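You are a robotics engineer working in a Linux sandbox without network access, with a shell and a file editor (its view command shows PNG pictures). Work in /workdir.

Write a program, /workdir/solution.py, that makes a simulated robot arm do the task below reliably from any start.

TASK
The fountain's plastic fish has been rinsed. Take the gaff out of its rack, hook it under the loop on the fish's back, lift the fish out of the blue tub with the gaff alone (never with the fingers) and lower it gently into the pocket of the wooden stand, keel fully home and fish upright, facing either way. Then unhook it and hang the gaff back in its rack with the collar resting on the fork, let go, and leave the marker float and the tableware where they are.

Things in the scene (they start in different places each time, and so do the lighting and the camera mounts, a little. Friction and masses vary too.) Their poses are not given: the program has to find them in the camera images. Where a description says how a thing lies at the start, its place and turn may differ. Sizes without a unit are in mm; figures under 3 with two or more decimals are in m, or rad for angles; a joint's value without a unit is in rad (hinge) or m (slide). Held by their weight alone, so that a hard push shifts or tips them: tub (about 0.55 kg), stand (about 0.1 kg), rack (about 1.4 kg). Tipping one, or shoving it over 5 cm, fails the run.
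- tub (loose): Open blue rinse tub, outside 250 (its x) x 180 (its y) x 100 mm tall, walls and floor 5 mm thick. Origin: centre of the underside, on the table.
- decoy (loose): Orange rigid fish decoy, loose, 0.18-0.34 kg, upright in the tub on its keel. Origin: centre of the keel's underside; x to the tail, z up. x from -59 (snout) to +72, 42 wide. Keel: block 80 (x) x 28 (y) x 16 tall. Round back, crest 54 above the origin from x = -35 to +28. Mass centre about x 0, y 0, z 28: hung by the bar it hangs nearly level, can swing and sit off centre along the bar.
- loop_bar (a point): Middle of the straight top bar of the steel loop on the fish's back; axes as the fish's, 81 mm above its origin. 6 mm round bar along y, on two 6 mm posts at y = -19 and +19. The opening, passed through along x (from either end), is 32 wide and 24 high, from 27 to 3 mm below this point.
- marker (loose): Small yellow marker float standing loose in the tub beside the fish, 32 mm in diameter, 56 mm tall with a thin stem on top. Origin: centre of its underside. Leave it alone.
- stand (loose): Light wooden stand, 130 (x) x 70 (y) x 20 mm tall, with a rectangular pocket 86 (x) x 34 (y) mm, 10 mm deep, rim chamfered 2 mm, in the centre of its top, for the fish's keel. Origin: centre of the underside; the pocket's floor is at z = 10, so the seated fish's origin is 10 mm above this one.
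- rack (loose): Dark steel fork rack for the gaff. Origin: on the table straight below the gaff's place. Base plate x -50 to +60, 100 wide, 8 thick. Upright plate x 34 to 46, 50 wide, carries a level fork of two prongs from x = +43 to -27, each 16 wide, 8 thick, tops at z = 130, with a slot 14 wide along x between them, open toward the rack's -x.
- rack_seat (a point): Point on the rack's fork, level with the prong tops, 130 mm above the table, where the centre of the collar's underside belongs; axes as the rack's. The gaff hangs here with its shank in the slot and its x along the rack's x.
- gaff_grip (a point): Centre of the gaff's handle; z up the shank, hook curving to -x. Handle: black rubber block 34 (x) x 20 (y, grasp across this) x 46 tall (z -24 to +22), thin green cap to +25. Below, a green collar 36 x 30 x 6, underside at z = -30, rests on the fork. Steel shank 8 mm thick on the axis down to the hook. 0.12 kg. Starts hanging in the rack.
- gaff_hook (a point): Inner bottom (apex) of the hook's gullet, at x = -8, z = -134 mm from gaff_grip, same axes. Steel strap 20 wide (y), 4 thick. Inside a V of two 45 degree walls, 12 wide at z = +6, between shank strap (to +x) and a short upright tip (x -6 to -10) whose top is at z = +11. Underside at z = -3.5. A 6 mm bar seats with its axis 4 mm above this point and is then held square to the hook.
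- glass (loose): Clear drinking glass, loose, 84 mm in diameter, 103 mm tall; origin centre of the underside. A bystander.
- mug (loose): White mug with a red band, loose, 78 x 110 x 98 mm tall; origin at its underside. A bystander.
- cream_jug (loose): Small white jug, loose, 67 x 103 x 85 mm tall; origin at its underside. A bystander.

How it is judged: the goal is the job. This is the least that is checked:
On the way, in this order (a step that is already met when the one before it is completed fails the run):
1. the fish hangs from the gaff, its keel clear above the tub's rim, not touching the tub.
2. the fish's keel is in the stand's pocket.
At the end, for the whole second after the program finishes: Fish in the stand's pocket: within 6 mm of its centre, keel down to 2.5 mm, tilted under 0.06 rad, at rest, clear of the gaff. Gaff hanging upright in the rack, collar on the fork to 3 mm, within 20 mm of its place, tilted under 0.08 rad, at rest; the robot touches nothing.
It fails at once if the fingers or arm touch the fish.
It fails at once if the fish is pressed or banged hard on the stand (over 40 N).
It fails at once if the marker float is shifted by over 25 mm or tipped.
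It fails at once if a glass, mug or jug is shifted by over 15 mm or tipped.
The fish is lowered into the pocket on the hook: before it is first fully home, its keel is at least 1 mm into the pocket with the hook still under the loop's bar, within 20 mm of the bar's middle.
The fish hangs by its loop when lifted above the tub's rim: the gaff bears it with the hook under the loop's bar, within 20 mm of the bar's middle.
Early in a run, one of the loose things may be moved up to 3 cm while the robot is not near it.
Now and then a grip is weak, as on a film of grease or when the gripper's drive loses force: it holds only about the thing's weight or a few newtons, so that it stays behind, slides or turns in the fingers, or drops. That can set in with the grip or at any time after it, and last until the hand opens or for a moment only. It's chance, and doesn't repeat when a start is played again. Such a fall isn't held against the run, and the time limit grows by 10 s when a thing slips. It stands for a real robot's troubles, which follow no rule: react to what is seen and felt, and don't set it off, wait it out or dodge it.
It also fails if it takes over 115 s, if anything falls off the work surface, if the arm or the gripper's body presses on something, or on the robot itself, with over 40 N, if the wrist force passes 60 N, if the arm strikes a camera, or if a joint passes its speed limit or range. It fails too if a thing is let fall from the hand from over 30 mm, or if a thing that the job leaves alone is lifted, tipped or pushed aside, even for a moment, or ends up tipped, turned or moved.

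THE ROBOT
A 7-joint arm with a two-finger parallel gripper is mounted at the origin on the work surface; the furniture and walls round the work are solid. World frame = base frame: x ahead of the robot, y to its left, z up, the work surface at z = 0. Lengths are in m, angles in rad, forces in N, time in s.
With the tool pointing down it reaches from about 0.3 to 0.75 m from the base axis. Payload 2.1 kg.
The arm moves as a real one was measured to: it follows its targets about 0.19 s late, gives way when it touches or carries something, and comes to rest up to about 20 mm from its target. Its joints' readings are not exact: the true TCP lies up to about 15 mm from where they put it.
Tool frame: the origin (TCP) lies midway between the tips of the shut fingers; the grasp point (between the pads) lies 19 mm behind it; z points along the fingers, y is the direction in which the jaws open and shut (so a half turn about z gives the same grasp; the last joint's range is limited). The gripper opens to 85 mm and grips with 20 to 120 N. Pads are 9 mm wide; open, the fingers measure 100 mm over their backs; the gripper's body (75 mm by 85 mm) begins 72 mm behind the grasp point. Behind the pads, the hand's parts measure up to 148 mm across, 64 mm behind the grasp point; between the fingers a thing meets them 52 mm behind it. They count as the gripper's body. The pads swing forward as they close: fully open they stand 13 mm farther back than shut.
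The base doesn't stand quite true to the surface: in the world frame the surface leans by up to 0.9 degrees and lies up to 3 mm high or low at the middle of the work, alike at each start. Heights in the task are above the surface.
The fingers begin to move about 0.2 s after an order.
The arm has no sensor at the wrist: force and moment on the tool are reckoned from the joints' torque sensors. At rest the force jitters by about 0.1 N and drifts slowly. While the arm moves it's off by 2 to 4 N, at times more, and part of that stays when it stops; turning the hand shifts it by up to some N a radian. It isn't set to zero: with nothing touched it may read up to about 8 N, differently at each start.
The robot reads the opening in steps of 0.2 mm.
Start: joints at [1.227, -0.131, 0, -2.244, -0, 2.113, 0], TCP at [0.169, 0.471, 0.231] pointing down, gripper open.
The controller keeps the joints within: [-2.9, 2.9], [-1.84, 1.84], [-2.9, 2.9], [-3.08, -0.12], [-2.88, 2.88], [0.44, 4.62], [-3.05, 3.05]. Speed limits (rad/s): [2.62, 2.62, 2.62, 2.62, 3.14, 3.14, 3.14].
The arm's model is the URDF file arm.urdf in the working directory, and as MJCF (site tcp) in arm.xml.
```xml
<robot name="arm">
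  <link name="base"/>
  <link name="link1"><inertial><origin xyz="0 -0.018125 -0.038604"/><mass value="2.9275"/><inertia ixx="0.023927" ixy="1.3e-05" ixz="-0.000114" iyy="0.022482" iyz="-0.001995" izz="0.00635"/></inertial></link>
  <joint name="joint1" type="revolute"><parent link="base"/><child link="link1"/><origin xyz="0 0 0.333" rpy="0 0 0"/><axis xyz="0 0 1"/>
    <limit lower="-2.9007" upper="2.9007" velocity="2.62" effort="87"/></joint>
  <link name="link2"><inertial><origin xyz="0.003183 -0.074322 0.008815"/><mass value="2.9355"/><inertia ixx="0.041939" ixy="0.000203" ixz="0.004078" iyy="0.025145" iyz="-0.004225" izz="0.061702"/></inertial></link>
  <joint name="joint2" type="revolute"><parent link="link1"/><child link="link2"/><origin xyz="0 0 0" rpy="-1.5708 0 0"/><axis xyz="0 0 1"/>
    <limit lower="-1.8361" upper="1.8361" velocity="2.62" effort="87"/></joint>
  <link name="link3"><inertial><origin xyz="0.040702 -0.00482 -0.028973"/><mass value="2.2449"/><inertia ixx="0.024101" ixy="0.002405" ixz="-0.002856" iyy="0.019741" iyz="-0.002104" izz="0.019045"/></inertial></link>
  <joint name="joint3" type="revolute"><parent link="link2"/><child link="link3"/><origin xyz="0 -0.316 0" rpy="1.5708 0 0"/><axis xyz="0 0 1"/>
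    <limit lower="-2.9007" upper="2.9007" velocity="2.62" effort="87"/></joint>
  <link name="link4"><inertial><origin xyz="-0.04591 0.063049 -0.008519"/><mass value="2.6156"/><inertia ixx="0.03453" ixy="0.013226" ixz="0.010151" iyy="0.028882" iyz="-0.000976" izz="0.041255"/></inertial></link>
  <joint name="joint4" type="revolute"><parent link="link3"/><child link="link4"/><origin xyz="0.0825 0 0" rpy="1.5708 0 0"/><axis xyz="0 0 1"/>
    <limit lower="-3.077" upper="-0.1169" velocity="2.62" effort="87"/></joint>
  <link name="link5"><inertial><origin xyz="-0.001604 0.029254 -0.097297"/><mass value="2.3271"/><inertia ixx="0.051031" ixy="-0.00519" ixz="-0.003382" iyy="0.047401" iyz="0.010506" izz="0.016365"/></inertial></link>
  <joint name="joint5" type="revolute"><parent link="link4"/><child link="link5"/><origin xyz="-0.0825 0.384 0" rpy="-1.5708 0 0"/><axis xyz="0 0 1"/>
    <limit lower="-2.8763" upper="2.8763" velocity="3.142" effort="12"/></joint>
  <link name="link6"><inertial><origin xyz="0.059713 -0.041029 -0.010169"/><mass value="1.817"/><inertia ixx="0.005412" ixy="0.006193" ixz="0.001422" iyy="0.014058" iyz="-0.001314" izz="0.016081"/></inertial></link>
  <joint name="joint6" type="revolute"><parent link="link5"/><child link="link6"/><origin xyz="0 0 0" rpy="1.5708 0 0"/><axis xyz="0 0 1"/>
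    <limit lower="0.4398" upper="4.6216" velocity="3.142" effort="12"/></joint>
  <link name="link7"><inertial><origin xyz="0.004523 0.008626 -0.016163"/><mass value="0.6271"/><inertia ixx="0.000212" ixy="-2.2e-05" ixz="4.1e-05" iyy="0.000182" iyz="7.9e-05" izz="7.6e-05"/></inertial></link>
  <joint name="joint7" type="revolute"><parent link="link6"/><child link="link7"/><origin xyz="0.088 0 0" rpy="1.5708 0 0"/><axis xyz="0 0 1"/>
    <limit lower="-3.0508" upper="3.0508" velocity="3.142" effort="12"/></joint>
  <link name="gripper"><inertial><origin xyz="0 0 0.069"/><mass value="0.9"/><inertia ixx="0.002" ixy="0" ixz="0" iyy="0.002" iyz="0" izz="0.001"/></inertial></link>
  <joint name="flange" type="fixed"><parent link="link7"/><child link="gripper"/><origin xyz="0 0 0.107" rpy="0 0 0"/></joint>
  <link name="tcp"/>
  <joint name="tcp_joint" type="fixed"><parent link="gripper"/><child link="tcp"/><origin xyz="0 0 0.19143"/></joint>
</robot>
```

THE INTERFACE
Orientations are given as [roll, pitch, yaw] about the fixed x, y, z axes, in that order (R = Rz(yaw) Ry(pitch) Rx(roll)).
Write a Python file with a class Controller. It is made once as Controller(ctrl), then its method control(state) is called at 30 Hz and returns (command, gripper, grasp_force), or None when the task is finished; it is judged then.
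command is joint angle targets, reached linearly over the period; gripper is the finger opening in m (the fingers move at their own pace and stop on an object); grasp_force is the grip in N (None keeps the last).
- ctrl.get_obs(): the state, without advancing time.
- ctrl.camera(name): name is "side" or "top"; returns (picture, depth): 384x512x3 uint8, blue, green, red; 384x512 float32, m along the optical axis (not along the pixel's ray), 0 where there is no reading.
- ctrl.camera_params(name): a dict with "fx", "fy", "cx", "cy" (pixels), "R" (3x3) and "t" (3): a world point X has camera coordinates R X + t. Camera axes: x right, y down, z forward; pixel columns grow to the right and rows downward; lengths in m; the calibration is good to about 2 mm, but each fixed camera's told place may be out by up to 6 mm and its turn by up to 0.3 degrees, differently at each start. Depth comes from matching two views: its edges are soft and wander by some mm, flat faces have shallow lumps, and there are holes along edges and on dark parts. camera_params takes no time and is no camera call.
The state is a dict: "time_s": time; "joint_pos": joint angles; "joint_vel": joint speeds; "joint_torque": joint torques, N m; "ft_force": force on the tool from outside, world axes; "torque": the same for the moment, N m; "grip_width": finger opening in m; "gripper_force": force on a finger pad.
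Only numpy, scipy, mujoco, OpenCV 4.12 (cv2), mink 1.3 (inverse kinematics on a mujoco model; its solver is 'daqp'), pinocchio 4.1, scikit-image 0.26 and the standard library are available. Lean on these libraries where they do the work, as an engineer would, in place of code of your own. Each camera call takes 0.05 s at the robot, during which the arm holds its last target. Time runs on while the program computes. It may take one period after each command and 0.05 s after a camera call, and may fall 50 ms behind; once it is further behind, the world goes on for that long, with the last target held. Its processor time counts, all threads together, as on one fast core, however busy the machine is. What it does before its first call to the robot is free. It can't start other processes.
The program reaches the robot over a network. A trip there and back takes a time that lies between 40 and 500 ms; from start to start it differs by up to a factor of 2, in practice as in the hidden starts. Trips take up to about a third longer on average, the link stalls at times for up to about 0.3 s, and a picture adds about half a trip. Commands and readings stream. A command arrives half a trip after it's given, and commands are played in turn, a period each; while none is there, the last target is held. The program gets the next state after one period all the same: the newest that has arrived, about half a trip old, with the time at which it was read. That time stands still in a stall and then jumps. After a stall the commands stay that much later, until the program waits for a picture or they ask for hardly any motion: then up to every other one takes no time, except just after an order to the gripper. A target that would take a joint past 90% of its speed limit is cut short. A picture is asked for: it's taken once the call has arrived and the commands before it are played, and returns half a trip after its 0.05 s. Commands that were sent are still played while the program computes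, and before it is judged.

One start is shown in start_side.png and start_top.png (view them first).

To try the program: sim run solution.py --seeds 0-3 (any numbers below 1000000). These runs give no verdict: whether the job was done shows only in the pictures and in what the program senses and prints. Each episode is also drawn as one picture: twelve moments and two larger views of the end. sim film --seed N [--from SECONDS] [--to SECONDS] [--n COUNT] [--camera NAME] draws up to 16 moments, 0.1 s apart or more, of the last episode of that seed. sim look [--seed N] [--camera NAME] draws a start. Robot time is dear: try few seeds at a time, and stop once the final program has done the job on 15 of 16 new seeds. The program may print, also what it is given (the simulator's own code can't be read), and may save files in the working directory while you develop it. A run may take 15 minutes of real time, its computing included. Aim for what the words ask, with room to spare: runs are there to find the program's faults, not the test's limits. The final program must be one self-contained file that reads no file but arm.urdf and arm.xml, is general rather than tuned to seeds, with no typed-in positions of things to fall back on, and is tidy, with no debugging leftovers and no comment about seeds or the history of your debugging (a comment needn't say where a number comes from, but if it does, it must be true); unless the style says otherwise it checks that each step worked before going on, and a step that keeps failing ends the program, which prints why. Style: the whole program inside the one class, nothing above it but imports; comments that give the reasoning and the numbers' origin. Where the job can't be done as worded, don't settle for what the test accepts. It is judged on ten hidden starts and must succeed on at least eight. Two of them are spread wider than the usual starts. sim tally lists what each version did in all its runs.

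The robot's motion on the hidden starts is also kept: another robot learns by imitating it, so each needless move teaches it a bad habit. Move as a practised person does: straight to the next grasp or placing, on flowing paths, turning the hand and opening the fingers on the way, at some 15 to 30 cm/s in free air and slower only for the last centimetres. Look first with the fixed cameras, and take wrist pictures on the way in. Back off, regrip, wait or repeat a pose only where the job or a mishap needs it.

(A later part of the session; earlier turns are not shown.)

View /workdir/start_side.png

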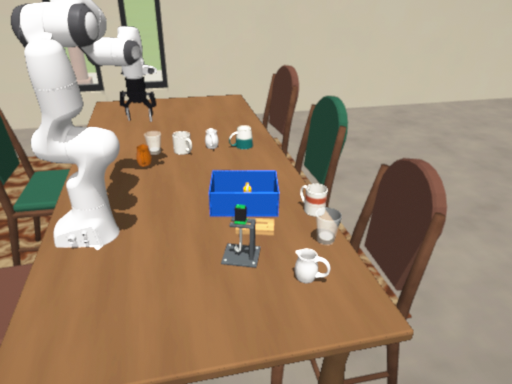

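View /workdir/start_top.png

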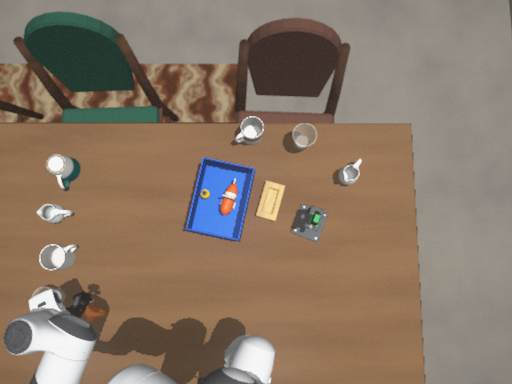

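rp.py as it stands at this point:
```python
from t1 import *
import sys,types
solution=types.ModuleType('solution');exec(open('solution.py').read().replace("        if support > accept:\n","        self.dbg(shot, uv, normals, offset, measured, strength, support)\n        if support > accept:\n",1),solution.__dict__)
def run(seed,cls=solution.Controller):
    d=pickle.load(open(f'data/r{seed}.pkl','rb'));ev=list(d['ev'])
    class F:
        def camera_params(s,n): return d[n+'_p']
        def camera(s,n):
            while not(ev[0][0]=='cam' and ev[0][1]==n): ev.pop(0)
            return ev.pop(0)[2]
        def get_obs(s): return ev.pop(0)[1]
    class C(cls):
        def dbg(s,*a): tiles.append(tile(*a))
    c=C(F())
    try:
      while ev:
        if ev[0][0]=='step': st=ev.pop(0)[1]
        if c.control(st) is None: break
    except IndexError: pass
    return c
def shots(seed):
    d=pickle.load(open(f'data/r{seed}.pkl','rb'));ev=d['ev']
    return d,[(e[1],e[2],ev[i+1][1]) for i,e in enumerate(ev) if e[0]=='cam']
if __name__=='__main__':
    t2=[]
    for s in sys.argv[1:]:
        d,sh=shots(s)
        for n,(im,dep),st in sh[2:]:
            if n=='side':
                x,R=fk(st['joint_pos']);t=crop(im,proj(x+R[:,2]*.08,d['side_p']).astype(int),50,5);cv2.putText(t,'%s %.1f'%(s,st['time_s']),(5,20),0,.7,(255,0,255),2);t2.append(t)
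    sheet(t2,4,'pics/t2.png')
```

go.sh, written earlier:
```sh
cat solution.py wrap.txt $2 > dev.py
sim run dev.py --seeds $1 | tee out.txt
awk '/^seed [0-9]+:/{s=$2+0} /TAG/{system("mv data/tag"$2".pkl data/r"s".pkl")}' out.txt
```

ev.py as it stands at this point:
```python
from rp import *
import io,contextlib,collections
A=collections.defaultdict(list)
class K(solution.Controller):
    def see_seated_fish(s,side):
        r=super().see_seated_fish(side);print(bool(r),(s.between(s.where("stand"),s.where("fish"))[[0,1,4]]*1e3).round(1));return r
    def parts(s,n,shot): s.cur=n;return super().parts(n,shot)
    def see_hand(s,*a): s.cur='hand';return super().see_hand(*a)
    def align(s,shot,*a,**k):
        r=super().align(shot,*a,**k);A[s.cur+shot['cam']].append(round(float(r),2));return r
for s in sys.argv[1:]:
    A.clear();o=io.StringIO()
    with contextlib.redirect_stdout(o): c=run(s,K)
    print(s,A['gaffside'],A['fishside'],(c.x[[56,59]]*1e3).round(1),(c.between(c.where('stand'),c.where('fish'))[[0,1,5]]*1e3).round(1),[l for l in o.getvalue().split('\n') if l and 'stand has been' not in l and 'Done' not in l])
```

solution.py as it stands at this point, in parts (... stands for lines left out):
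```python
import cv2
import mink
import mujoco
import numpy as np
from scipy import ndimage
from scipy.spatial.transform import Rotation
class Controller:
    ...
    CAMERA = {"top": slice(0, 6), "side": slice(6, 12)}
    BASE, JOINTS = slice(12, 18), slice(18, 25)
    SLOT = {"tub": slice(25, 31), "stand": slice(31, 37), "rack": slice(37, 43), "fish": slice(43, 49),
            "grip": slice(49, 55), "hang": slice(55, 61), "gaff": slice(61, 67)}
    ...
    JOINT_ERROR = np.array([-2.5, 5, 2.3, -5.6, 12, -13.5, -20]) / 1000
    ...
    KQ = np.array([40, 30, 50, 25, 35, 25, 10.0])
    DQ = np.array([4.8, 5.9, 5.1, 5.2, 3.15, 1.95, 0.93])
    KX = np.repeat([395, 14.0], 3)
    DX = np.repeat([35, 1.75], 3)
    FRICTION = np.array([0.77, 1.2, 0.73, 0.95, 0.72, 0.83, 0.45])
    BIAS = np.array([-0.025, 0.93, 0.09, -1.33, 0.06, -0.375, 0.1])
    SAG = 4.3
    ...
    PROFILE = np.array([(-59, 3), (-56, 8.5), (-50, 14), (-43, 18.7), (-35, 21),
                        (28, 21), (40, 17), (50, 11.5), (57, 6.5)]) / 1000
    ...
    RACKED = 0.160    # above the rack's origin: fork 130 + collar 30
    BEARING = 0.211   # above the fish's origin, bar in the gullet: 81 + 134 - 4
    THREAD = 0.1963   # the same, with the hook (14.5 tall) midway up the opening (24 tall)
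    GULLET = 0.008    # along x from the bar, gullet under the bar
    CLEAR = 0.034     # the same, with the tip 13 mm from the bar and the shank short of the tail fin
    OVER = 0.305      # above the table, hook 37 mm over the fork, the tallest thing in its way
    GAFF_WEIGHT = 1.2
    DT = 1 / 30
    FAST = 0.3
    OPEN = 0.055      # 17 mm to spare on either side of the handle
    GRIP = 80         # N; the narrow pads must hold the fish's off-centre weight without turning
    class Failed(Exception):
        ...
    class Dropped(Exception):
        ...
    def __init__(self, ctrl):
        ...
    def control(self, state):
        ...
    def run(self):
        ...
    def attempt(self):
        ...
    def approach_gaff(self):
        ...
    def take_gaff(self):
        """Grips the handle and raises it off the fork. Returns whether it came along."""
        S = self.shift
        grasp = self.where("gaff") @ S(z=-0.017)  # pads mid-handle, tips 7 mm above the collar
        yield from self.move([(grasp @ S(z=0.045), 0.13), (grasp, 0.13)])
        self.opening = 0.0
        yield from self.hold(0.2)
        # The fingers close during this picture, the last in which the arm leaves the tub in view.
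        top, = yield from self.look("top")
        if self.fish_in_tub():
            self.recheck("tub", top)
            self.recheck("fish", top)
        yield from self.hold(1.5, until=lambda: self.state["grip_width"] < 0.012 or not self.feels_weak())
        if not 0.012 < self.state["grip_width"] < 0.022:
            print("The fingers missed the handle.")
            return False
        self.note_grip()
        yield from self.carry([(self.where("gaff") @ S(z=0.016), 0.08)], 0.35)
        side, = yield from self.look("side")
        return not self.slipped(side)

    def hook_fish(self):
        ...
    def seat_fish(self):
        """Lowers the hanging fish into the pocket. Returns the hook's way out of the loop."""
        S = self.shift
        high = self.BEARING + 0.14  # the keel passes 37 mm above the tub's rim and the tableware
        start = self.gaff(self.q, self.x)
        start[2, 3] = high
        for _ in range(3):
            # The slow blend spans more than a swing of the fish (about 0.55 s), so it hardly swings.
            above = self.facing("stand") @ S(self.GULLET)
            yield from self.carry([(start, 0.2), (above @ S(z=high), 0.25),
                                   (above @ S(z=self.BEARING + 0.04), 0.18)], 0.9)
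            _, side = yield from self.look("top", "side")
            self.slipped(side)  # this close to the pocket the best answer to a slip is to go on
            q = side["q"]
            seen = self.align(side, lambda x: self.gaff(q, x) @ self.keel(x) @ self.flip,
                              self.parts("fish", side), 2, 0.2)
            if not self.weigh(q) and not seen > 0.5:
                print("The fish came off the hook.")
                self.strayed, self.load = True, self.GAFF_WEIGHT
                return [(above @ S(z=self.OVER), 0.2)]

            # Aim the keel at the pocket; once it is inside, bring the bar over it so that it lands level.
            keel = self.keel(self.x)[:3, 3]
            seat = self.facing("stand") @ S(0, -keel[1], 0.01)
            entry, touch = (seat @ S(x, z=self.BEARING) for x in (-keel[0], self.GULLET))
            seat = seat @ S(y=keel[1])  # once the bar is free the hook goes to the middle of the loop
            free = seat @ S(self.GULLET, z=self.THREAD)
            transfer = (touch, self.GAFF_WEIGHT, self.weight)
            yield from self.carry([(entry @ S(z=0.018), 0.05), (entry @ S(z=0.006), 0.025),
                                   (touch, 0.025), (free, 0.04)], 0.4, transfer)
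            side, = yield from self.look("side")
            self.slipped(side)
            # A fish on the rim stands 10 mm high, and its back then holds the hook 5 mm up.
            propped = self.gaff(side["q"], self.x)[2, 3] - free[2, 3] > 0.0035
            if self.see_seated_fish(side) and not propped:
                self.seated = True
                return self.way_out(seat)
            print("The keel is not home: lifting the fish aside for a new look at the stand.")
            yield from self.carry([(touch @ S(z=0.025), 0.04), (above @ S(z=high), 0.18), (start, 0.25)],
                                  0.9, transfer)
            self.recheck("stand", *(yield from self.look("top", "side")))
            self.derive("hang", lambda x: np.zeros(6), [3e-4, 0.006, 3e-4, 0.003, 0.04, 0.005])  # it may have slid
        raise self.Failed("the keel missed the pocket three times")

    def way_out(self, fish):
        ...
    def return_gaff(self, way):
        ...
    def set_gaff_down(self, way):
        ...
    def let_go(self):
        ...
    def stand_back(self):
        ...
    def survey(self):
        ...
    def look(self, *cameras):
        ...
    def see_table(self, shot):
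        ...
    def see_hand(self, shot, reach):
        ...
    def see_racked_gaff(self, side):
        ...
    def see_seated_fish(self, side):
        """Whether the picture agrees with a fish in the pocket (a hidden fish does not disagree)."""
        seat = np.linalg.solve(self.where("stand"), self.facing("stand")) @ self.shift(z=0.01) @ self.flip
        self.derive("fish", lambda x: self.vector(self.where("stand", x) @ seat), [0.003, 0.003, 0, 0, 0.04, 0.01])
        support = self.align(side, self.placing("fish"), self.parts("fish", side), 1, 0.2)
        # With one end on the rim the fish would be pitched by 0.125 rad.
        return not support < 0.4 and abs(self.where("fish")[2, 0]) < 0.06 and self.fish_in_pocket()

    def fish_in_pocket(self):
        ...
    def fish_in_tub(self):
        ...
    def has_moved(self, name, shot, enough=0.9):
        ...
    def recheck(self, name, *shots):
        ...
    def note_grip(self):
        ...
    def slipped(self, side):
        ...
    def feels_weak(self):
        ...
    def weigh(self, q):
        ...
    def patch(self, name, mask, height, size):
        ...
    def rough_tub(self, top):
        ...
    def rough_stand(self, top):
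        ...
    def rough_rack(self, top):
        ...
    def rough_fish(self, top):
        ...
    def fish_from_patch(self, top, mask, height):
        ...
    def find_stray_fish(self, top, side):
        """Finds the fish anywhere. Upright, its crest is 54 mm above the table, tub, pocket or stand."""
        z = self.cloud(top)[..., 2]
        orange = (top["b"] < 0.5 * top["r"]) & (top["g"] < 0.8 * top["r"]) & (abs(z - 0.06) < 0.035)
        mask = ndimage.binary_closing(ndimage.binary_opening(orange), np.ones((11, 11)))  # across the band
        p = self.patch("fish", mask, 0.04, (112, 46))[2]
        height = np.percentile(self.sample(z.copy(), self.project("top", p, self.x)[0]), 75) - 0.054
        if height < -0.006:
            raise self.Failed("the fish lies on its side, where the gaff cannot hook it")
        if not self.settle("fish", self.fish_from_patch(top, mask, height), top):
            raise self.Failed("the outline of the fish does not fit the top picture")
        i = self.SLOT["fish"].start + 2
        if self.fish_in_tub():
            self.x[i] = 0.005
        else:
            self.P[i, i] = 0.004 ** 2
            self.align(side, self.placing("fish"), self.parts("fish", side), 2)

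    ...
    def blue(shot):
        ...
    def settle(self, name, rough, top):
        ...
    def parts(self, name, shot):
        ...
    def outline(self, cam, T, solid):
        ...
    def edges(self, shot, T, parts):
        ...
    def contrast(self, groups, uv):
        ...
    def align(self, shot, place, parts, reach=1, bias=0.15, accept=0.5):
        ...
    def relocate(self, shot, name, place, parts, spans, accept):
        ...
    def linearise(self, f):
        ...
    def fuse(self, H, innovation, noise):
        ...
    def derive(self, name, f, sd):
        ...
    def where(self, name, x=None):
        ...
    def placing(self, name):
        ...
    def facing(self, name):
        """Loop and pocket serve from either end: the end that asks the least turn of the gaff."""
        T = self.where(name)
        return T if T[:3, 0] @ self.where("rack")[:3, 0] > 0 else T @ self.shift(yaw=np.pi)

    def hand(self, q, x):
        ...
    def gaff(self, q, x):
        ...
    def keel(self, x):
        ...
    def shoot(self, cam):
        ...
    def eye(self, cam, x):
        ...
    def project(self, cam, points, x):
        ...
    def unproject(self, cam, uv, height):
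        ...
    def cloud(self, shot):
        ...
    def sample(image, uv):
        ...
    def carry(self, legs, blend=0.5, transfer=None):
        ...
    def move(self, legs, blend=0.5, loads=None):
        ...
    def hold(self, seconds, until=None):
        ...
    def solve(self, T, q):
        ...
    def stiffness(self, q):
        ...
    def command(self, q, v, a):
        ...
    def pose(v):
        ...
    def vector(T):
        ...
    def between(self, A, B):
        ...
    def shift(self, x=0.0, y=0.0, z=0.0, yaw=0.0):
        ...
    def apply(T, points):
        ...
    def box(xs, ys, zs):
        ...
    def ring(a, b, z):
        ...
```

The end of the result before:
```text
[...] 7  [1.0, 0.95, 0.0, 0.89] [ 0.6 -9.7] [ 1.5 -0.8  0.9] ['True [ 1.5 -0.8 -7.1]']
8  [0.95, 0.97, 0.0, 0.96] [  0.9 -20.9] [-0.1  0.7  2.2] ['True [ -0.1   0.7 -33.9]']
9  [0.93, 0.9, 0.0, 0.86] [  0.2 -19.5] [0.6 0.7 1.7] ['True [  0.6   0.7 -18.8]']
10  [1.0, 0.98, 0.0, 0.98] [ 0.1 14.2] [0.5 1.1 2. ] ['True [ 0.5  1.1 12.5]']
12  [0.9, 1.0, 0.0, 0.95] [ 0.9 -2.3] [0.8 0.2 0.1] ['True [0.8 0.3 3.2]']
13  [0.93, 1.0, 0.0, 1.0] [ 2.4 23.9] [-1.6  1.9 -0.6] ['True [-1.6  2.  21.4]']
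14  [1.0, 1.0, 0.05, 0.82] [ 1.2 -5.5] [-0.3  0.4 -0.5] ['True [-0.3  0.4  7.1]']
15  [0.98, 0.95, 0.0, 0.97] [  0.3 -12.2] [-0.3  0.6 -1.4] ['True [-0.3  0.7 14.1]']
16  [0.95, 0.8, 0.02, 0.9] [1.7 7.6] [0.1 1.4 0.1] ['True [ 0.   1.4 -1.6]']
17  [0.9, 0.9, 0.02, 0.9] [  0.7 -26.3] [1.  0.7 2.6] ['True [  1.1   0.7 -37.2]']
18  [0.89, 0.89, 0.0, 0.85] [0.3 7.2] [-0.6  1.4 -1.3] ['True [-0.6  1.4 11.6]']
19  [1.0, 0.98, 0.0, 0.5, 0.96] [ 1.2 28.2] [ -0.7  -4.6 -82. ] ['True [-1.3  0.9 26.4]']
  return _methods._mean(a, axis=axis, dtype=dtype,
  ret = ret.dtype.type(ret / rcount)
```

```bash
cd /workdir; python - <<'E'
s=open('solution.py').read()
s=s.replace('[2, 0]) < 0.06','[2, 0]) < 0.07').replace('''until=lambda: self.state["grip_width"] < 0.012 or not self.feels_weak())''','''until=lambda: self.state["grip_width"] < 0.022)
        yield from self.hold(0.2, until=lambda: not self.feels_weak())''')
open('solution.py','w').write(s)
E
sed -i 's/if -12<s.fuse_<0: w=.0215/if -3<s.fuse_<0: w=.0205/' inj.txt; bash go.sh 0-4 inj.txt
```

```text
seed 0: ran (89.6 s, 0.61 s of it while the program computed)
  : {'wrist_N': 5.32, 'joint_speed': 0.36}
    The stand has been moved; following it.
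    The fish was disturbed as the hook left it.
    The fish is not safely on the hook.
    The fish is not safely on the hook.
    The fish is not safely on the hook.
    Stopped: four attempts did not seat the fish.
    t=85.5 lags [0.6, 0.7, 0.4, 0.2, 0.6, 0.5, 3.8, 0.5, 0.4, 0.9, 0.5, 0.7, 1.1, 0.9, 6.2, 0.7, 0.5, 0.6, 0.6, 1.0, 5.9, 0.6, 0.6, 0.8, 0.6, 1.0, 5.9, 0.8, 0.5] w 2.4 grip [ 0.4 17.3  0.7] hang [  0.3 -22.7] sidefish [  1.3 -15.7 -43.8]
    handT:0.74 stanT:0.28 fishS:0.07 fishS:0.00 stanT:0.38 handT:0.69 fishS:0.07 handT:0.72 fishS:0.07 handT:0.69 fishS:0.07
    TRUTH True fish [  -2.5  -16.2    8.6 -186.4] stand moved [ 0.  -0.4 -2.6] gaff [  0.2 160.   -0.4]
seed 1: ran (48.36 s, 0.42 s of it while the program computed)
  : {'wrist_N': 4.78, 'joint_speed': 0.45}
    Weak grip: the hook moved by 15 mm, the pads press with 45 N.
    The stand has been moved; following it.
    Done: the fish is in its stand and the gaff hangs in its rack.
    t=44.1 lags [0.9, 0.9, 0.3, 1.7, 1.0, 1.0, 1.2, 1.5, 1.3, 1.1, 0.4, 0.9, 0.9, 0.9, 0.7] w 2.4 grip [ 0.8 16.5 -0.6] hang [  0.2 -18. ] sidefish [0.9 0.4 0.7]
    handT:0.71 handT:0.69 handT:0.72 gaffS:0.56 handT:0.69 stanT:0.05 fishS:0.00 handT:0.67 handT:0.62 handT:0.75 fishS:0.00
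    TRUTH True fish [ 1.  -1.2 11.1 17.7] stand moved [-0.3  0.2 -1.5] gaff [ -0.6 160.   -0.4]
seed 2: ran (48.96 s, 0.34 s of it while the program computed)
  : {'wrist_N': 5.95, 'joint_speed': 0.36}
    The stand has been moved; following it.
    Weak grip: the hook moved by 11 mm, the pads press with 118 N.
    The fish is not safely on the hook.
    Done: the fish is in its stand and the gaff hangs in its rack.
    t=45.0 lags [0.7, 0.8, 0.5, 0.4, 1.6, 0.6, 0.5, 0.7, 0.5, 0.4, 0.4, 0.2, 0.4, 0.8, 0.5] w 2.5 grip [ 0.6 17.8 -2.3] hang [ 0.6 -1.5] sidefish [-0.7  0.2  0.2]
    stanT:0.02 gaffS:0.60 fishS:0.00 handT:0.73 fishS:0.00
    TRUTH True fish [-1.1 -0.9 10.4 -1.5] stand moved [ 0.2  0.7 -5.8] gaff [  0.3 160.1  -0.8]
seed 3: ran (31.56 s, 0.34 s of it while the program computed)
  : {'wrist_N': 4.79, 'joint_speed': 0.31}
    The stand has been moved; following it.
    Weak grip: the hook moved by 14 mm, the pads press with 78 N.
    Done: the fish is in its stand and the gaff hangs in its rack.
    t=27.5 lags [0.8, 0.9, 0.6, 0.3, 1.5, 6.4, 1.1, 1.0, 0.9, 0.9] w 1.9 grip [1.2 3.7 3.2] hang [ 0.3 -6.7] sidefish [-0.6  0.5 -0.4]
    handT:0.74 stanT:0.00 gaffS:0.36 fishS:0.02
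    TRUTH True fish [-0.8  0.5 10.6 -8.9] stand moved [0.  0.1 1. ] gaff [ -0.5 160.    2.3]
seed 4: ran (31.62 s, 0.33 s of it while the program computed)
  : {'wrist_N': 4.93, 'joint_speed': 0.42}
    The stand has been moved; following it.
    Weak grip: the hook moved by 14 mm, the pads press with 118 N.
    Done: the fish is in its stand and the gaff hangs in its rack.
    t=28.1 lags [0.8, 0.8, 0.4, 0.2, 1.2, 0.7, 1.1, 5.7, 0.8, 0.7] w 2.0 grip [ 0.3  3.3 -1.2] hang [  0.5 -27.2] sidefish [-0.4  0.8  1.2]
    handT:0.72 stanT:0.01 handT:0.68 gaffS:0.58 fishS:0.04
    TRUTH True fish [-1.2  1.4 10.7  7. ] stand moved [ 0.2 -0.2  0.5] gaff [  0.4 160.    0.3]
5 run
```

```bash
cd /workdir; sed -i 's/in sh\[2:\]:/in sh[2:17]:/' rp.py; python rp.py 0; sed -i 's/print(bool(r),/print(((s.hand(side["q"],s.x)-s.hand(s.q,s.x))@[0,0,-.117,1]*1e3)[:3].round(1),bool(r),/' ev.py; python ev.py 0 3 4 $(seq 5 10) $(seq 12 19) 2>/dev/null| sed 's/\[[^]]*\]//'
```

View /workdir/pics/t2.png

```text
0  [0.93, 0.64, 0.09, 0.21, 0.04, 0.15] [0. 0.] [ 0.  0. -0.] ['[0.9 6.6 3.1] False [ 3.4 10.7 -8.5]', 'The keel is not home: lifting the fish aside for a new look at the stand.', 'Weak grip: the hook moved by 0 mm, the pads press with 0 N.', 'Weak grip: the hook moved by 0 mm, the pads press with 0 N.', '[ 29.5 -10.8  67.3] False [0. 0. 0.]', 'The keel is not home: lifting the fish aside for a new look at the stand.', '[  6.2 -15.4  31.1] False [0. 0. 0.]', 'The keel is not home: lifting the fish aside for a new look at the stand.', 'Stopped: the keel missed the pocket three times.']
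3  [0.92, 0.95, 0.02, 0.94] [ 0.3 -6.7] [-0.6  0.5 -0.4] ['Weak grip: the hook moved by 14 mm, the pads press with 78 N.', '[-0.5  0.9  0.5] True [-0.6  0.5  4.5]']
4  [0.84, 0.94, 0.04, 0.86] [  0.5 -27.2] [-0.4  0.8  1.2] ['[-0.9  1.   0.3] True [ -0.4   0.8 -18.2]', 'Weak grip: the hook moved by 14 mm, the pads press with 118 N.']
5  [0.95, 0.88, 0.07, 0.89] [ 2.2 33.2] [-0.2  2.   2.2] ['[ 0.8 -1.4 -0.8] True [-0.1  2.  11. ]']
6  [0.94, 0.89, 0.11, 0.92] [ 0.7 -3.4] [0.3 1.  1.7] ['Weak grip: the hook moved by 17 mm, the pads press with 6 N.', '[ 0.  -0.7  0.5] True [  0.3   1.  -15.4]']
7  [1.0, 0.95, 0.0, 0.89] [ 0.6 -9.7] [ 1.5 -0.8  0.9] ['[ 0.2 -1.8 -0.7] True [ 1.5 -0.8 -7.1]']
8  [0.95, 0.97, 0.0, 0.96] [  0.9 -20.9] [-0.1  0.7  2.2] ['[-0.2 -0.3 -0.3] True [ -0.1   0.7 -33.9]']
9  [0.93, 0.9, 0.0, 0.86] [  0.2 -19.5] [0.6 0.7 1.7] ['[-0.2  0.8 -0.6] True [  0.6   0.7 -18.8]']
10  [0.98, 0.95, 0.0, 0.95] [ 0.1 14.5] [0.5 1.1 2. ] ['[ 0.   0.5 -0.5] True [ 0.5  1.1 12.4]']
12  [0.9, 1.0, 0.0, 0.95] [ 0.9 -2.3] [0.8 0.2 0.1] ['[ 0.4 -1.2 -0.6] True [0.8 0.3 3.2]']
13  [0.93, 1.0, 0.0, 1.0] [ 2.4 24.1] [-1.6  1.9 -0.6] ['[ 0.2 -1.6 -0.1] True [-1.6  2.  21.4]']
14  [1.0, 1.0, 0.05, 0.82] [ 1.2 -5.5] [-0.3  0.4 -0.5] ['[-1.5 -1.2 -0.5] True [-0.3  0.4  7.1]']
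15  [0.97, 0.95, 0.0, 0.95] [  0.3 -11.9] [-0.3  0.6 -1.4] ['[-0.1 -1.  -0.2] True [-0.3  0.7 14. ]']
16  [0.95, 0.8, 0.02, 0.9] [1.7 7.6] [0.1 1.4 0.1] ['[ 0.8 -1.3 -0.9] True [ 0.   1.4 -1.6]']
17  [0.9, 0.9, 0.02, 0.9] [  0.7 -26.3] [1.  0.7 2.6] ['[-0.2 -0.1  0.1] True [  1.1   0.7 -37.2]']
18  [0.89, 0.89, 0.0, 0.85] [0.3 7.2] [-0.6  1.4 -1.3] ['[-0.5  0.5  0.5] True [-0.6  1.4 11.6]']
19  [1.0, 0.98, 0.0, 0.5, 0.96] [ 1.2 28.1] [ -0.7  -4.5 -82. ] ['[ 0.2 -0.9 -0.6] True [-1.3  0.9 26.4]']
```

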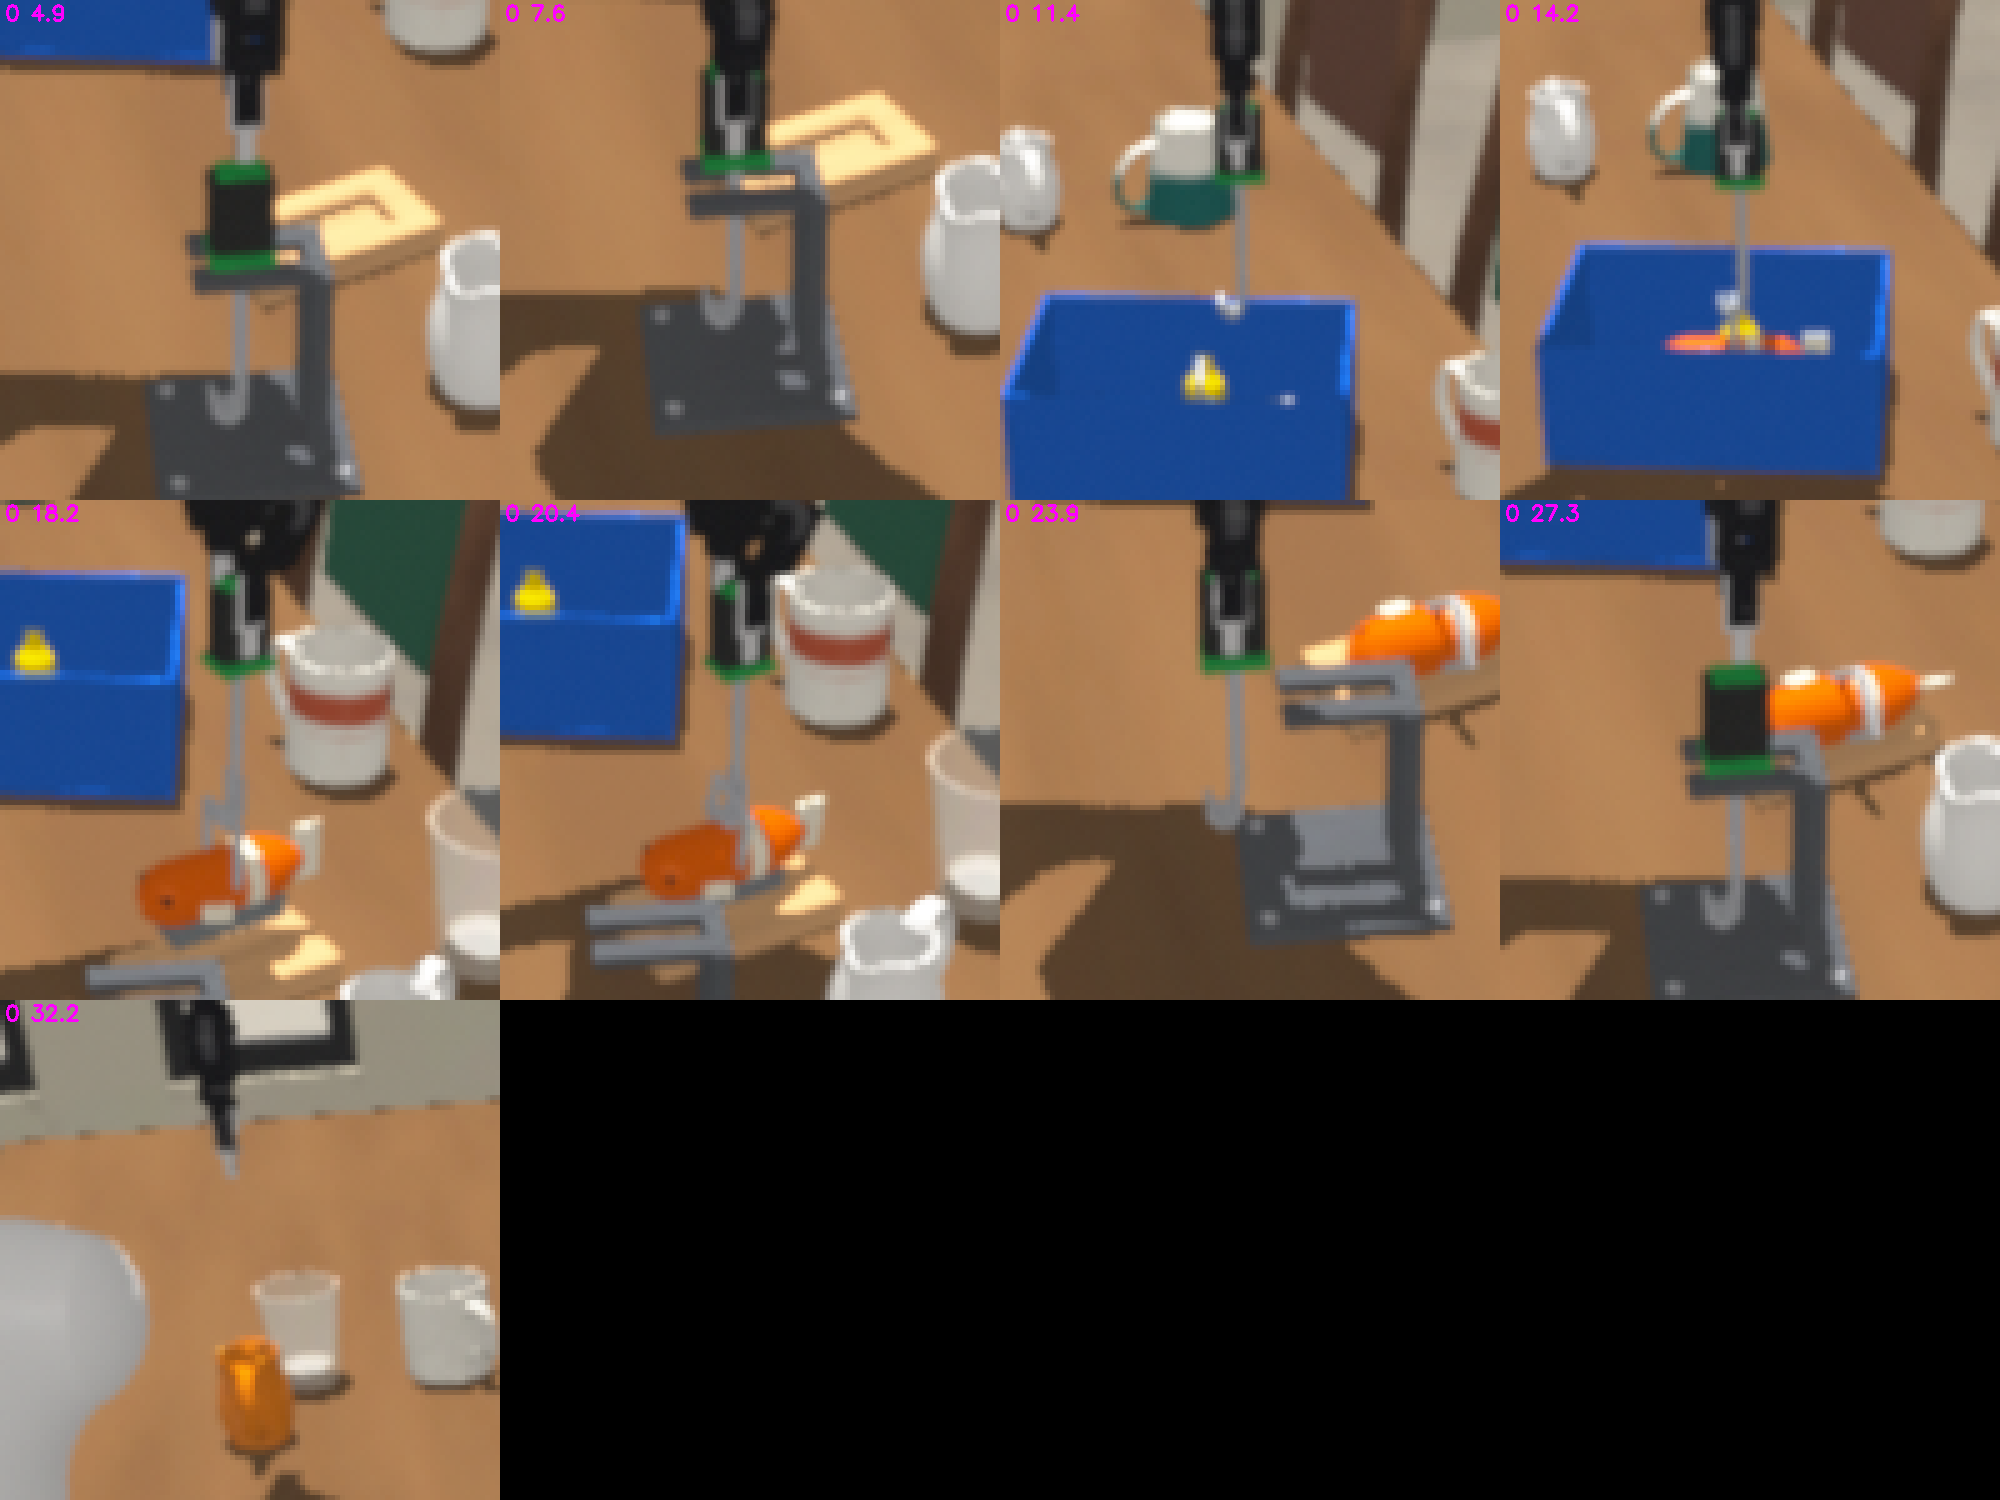

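```bash
cd /workdir; python - <<'E'
s=open('solution.py').read()
def R(o,n):
    global s
    assert o in s,o; s=s.replace(o,n)
R("- free[2, 3] > 0.0035","- free[2, 3] > 0.002")
R("A fish on the rim stands 10 mm high, and its back then holds the hook 5 mm up.","The back of a fish that stands or leans on the rim holds the hook 3 to 5 mm up.")
R('''        height = np.percentile(self.sample(z.copy(), self.project("top", p, self.x)[0]), 75) - 0.054
        if height < -0.006:
''','''        crest, highest = np.percentile(self.sample(z.copy(), self.project("top", p, self.x)[0]), (70, 97))
        height = crest - 0.054
        if highest < crest + 0.011:
''')
R("Finds the fish anywhere. Upright, its crest is 54 mm above the table, tub, pocket or stand.","Finds the fish wherever it stands. If it is upright, its loop shows above its crest in the depth.")
R('''the end that asks the least turn of the gaff."""''','''the one with x ahead keeps joint 7 near mid-range."""''')
R('T[:3, 0] @ self.where("rack")[:3, 0] > 0','T[0, 0] > 0')
R('''            yield from self.carry([(start, 0.2), (above @ S(z=high), 0.25),
                                   (above @ S(z=self.BEARING + 0.04), 0.18)], 0.9)''','''            crest = above @ S(z=high)
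            crest[:2, 3] *= min(1, 0.71 / np.hypot(*crest[:2, 3]))  # the arm reaches less far up here
            # The slow blend spans more than a swing of the fish (about 0.55 s), so it hardly swings.
            yield from self.carry([(start, 0.2), (crest, 0.25), (above @ S(z=self.BEARING + 0.04), 0.18)], 0.9)''')
R('''            # The slow blend spans more than a swing of the fish (about 0.55 s), so it hardly swings.
            above''','''            above''')
R("(above @ S(z=high), 0.18), (start, 0.25)],\n                                  0.9, transfer)","(crest, 0.18), (start, 0.25)], 0.9, transfer)")
s=s.replace("crest = above","aloft = above").replace("crest[:2, 3]","aloft[:2, 3]").replace("(crest, 0.","(aloft, 0.")
open('solution.py','w').write(s)
E
cat > st.py <<'E'
from rp import *
rng=np.random.default_rng(0)
class K(solution.Controller):
    def dbg(s,*a): pass
def mk(d,sh,f):
    it=iter(sh)
    class F:
        def camera_params(s,n): return d[n+'_p']
        def camera(s,n): s.e=next(it);return f(s.e[1][0]),s.e[1][1]
        def get_obs(s): return s.e[2]
    c=K(F());c.q=sh[0][2]['joint_pos'];return c
for s in range(20):
    d,sh=shots(s);c0=mk(d,sh[:2]*2,lambda x:x);c0.survey();o=[]
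    for k in range(6):
        g=rng.uniform(.55,1.25)*rng.uniform(.9,1.1,3);ga=rng.uniform(.85,1.2)
        c=mk(d,sh,lambda x:(255*(x/255.)**ga*g).clip(0,255).astype(np.uint8))
        try: c.survey();o.append('%.1f/%.0f'%tuple(np.max([(lambda e:(abs(e[:3]).max(),abs(e[5])))(c.between(c.where('tub'),c.where(n))-c.between(c0.where('tub'),c0.where(n))) for n in('stand','rack','fish')],0)*1e3))
        except c.Failed as e: o.append(f'{e} {g.round(2)} {ga:.2f}')
    a=c0.where('fish')
    try: c0.find_stray_fish(c0.shoot('top'),c0.shoot('side'));o.append(str((c0.between(a,c0.where('fish'))[[0,1,5]]*1e3).round(1)))
    except c0.Failed as e: o.append(str(e))
    print(s,*o)
d,sh=shots(0);c=mk(d,sh[:2]+sh[-2:],lambda x:x);c.survey()
try: c.find_stray_fish(c.shoot('top'),c.shoot('side'))
except c.Failed as e: print(e)
E
python st.py
```

```text
0 0.1/0 0.2/1 0.0/0 0.1/1 0.1/1 0.1/0 [0.1 0.  0.2]
1 0.1/0 0.1/0 0.0/0 0.1/1 0.1/1 the stand is not in the top picture [0.65 0.69 0.62] 0.87 [ 0.1  0.  -0.1]
2 0.1/1 0.2/1 0.1/1 0.0/0 0.1/1 the stand is not in the top picture [1.11 1.16 0.98] 1.11 [0.1 0.2 0.2]
3 the stand is not in the top picture [1.31 1.08 1.29] 1.19 0.2/1 the outline of the rack does not fit the top picture [0.84 0.94 0.96] 0.94 the stand is not in the top picture [0.92 1.01 0.84] 1.11 the stand is not in the top picture [0.89 1.02 0.89] 1.12 the stand is not in the top picture [0.99 0.83 0.97] 0.87 [ 0.   0.1 -0.1]
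4 the stand is not in the top picture [0.78 0.86 0.8 ] 0.94 the stand is not in the top picture [0.77 0.68 0.67] 0.95 0.0/1 0.0/0 the stand is not in the top picture [0.95 1.   0.87] 0.99 0.2/1 [0.1 0.2 0.3]
5 0.1/0 the stand is not in the top picture [1.13 0.96 1.12] 0.87 the outline of the rack does not fit the top picture [0.81 0.81 0.89] 1.12 0.2/1 the fish is not in the top picture [0.87 0.76 0.74] 1.16 0.1/1 [ 0.4  0.4 -0.4]
6 0.2/3 0.1/1 0.2/1 0.2/0 0.0/1 0.1/1 [ 0.2  0.3 -0.2]
7 0.0/0 0.1/0 0.1/1 0.0/0 0.1/0 0.1/1 [ 0.2  0.1 -0.1]
8 0.0/0 the stand is not in the top picture [1.   1.05 0.89] 1.14 0.1/1 the stand is not in the top picture [0.91 0.78 0.88] 1.13 0.1/0 the stand is not in the top picture [0.85 0.78 0.83] 0.85 [ 0.3  0.2 -0. ]
9 0.2/0 0.4/1 0.1/1 0.1/1 0.1/0 0.1/1 [ 0.  -0.   0.1]
10 0.1/2 0.2/2 0.0/0 the fish is not in the top picture [0.67 0.61 0.6 ] 1.15 the stand is not in the top picture [0.94 1.02 0.87] 1.09 0.0/0 [ 0.  0. -0.]
11 0.2/2 0.1/1 0.1/1 0.2/1 0.5/5 the stand is not in the top picture [0.8  0.83 0.74] 0.93 [ 0.2  0.2 -0.9]
12 0.1/1 0.1/0 0.1/1 0.1/0 the stand is not in the top picture [0.54 0.63 0.54] 1.15 0.2/3 [0.1 0.2 0.2]
13 0.1/0 0.0/0 the fish is not in the top picture [0.75 0.64 0.62] 0.96 0.1/1 0.1/1 0.1/0 [0.2 0.4 0.2]
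14 the stand is not in the top picture [0.87 0.97 0.86] 1.05 the stand is not in the top picture [0.96 0.97 0.85] 1.07 0.1/0 0.1/0 0.1/1 0.2/1 [0.5 0.  0.6]
15 0.0/1 the fish is not in the top picture [1.03 0.92 0.88] 1.16 0.2/2 0.2/1 0.2/2 0.2/1 [-0.1 -0.1  0.3]
16 0.1/1 0.1/1 0.1/1 the stand is not in the top picture [0.83 0.9  0.81] 1.15 the stand is not in the top picture [0.65 0.66 0.58] 0.85 0.2/1 [-0.3 -0.2 -0.6]
17 0.0/0 the outline of the stand does not fit the top picture [1.19 1.27 1.2 ] 0.91 0.1/0 0.1/1 0.2/2 0.1/0 [ 0.2  0.1 -0.3]
18 0.1/1 0.1/0 0.0/0 0.0/0 0.1/1 0.1/0 [-0.1 -0.1  0.6]
19 0.0/0 0.1/0 0.1/0 0.1/0 0.2/1 0.0/0 [ 0.2  0.3 -0.8]
the fish lies on its side, where the gaff cannot hook it
```

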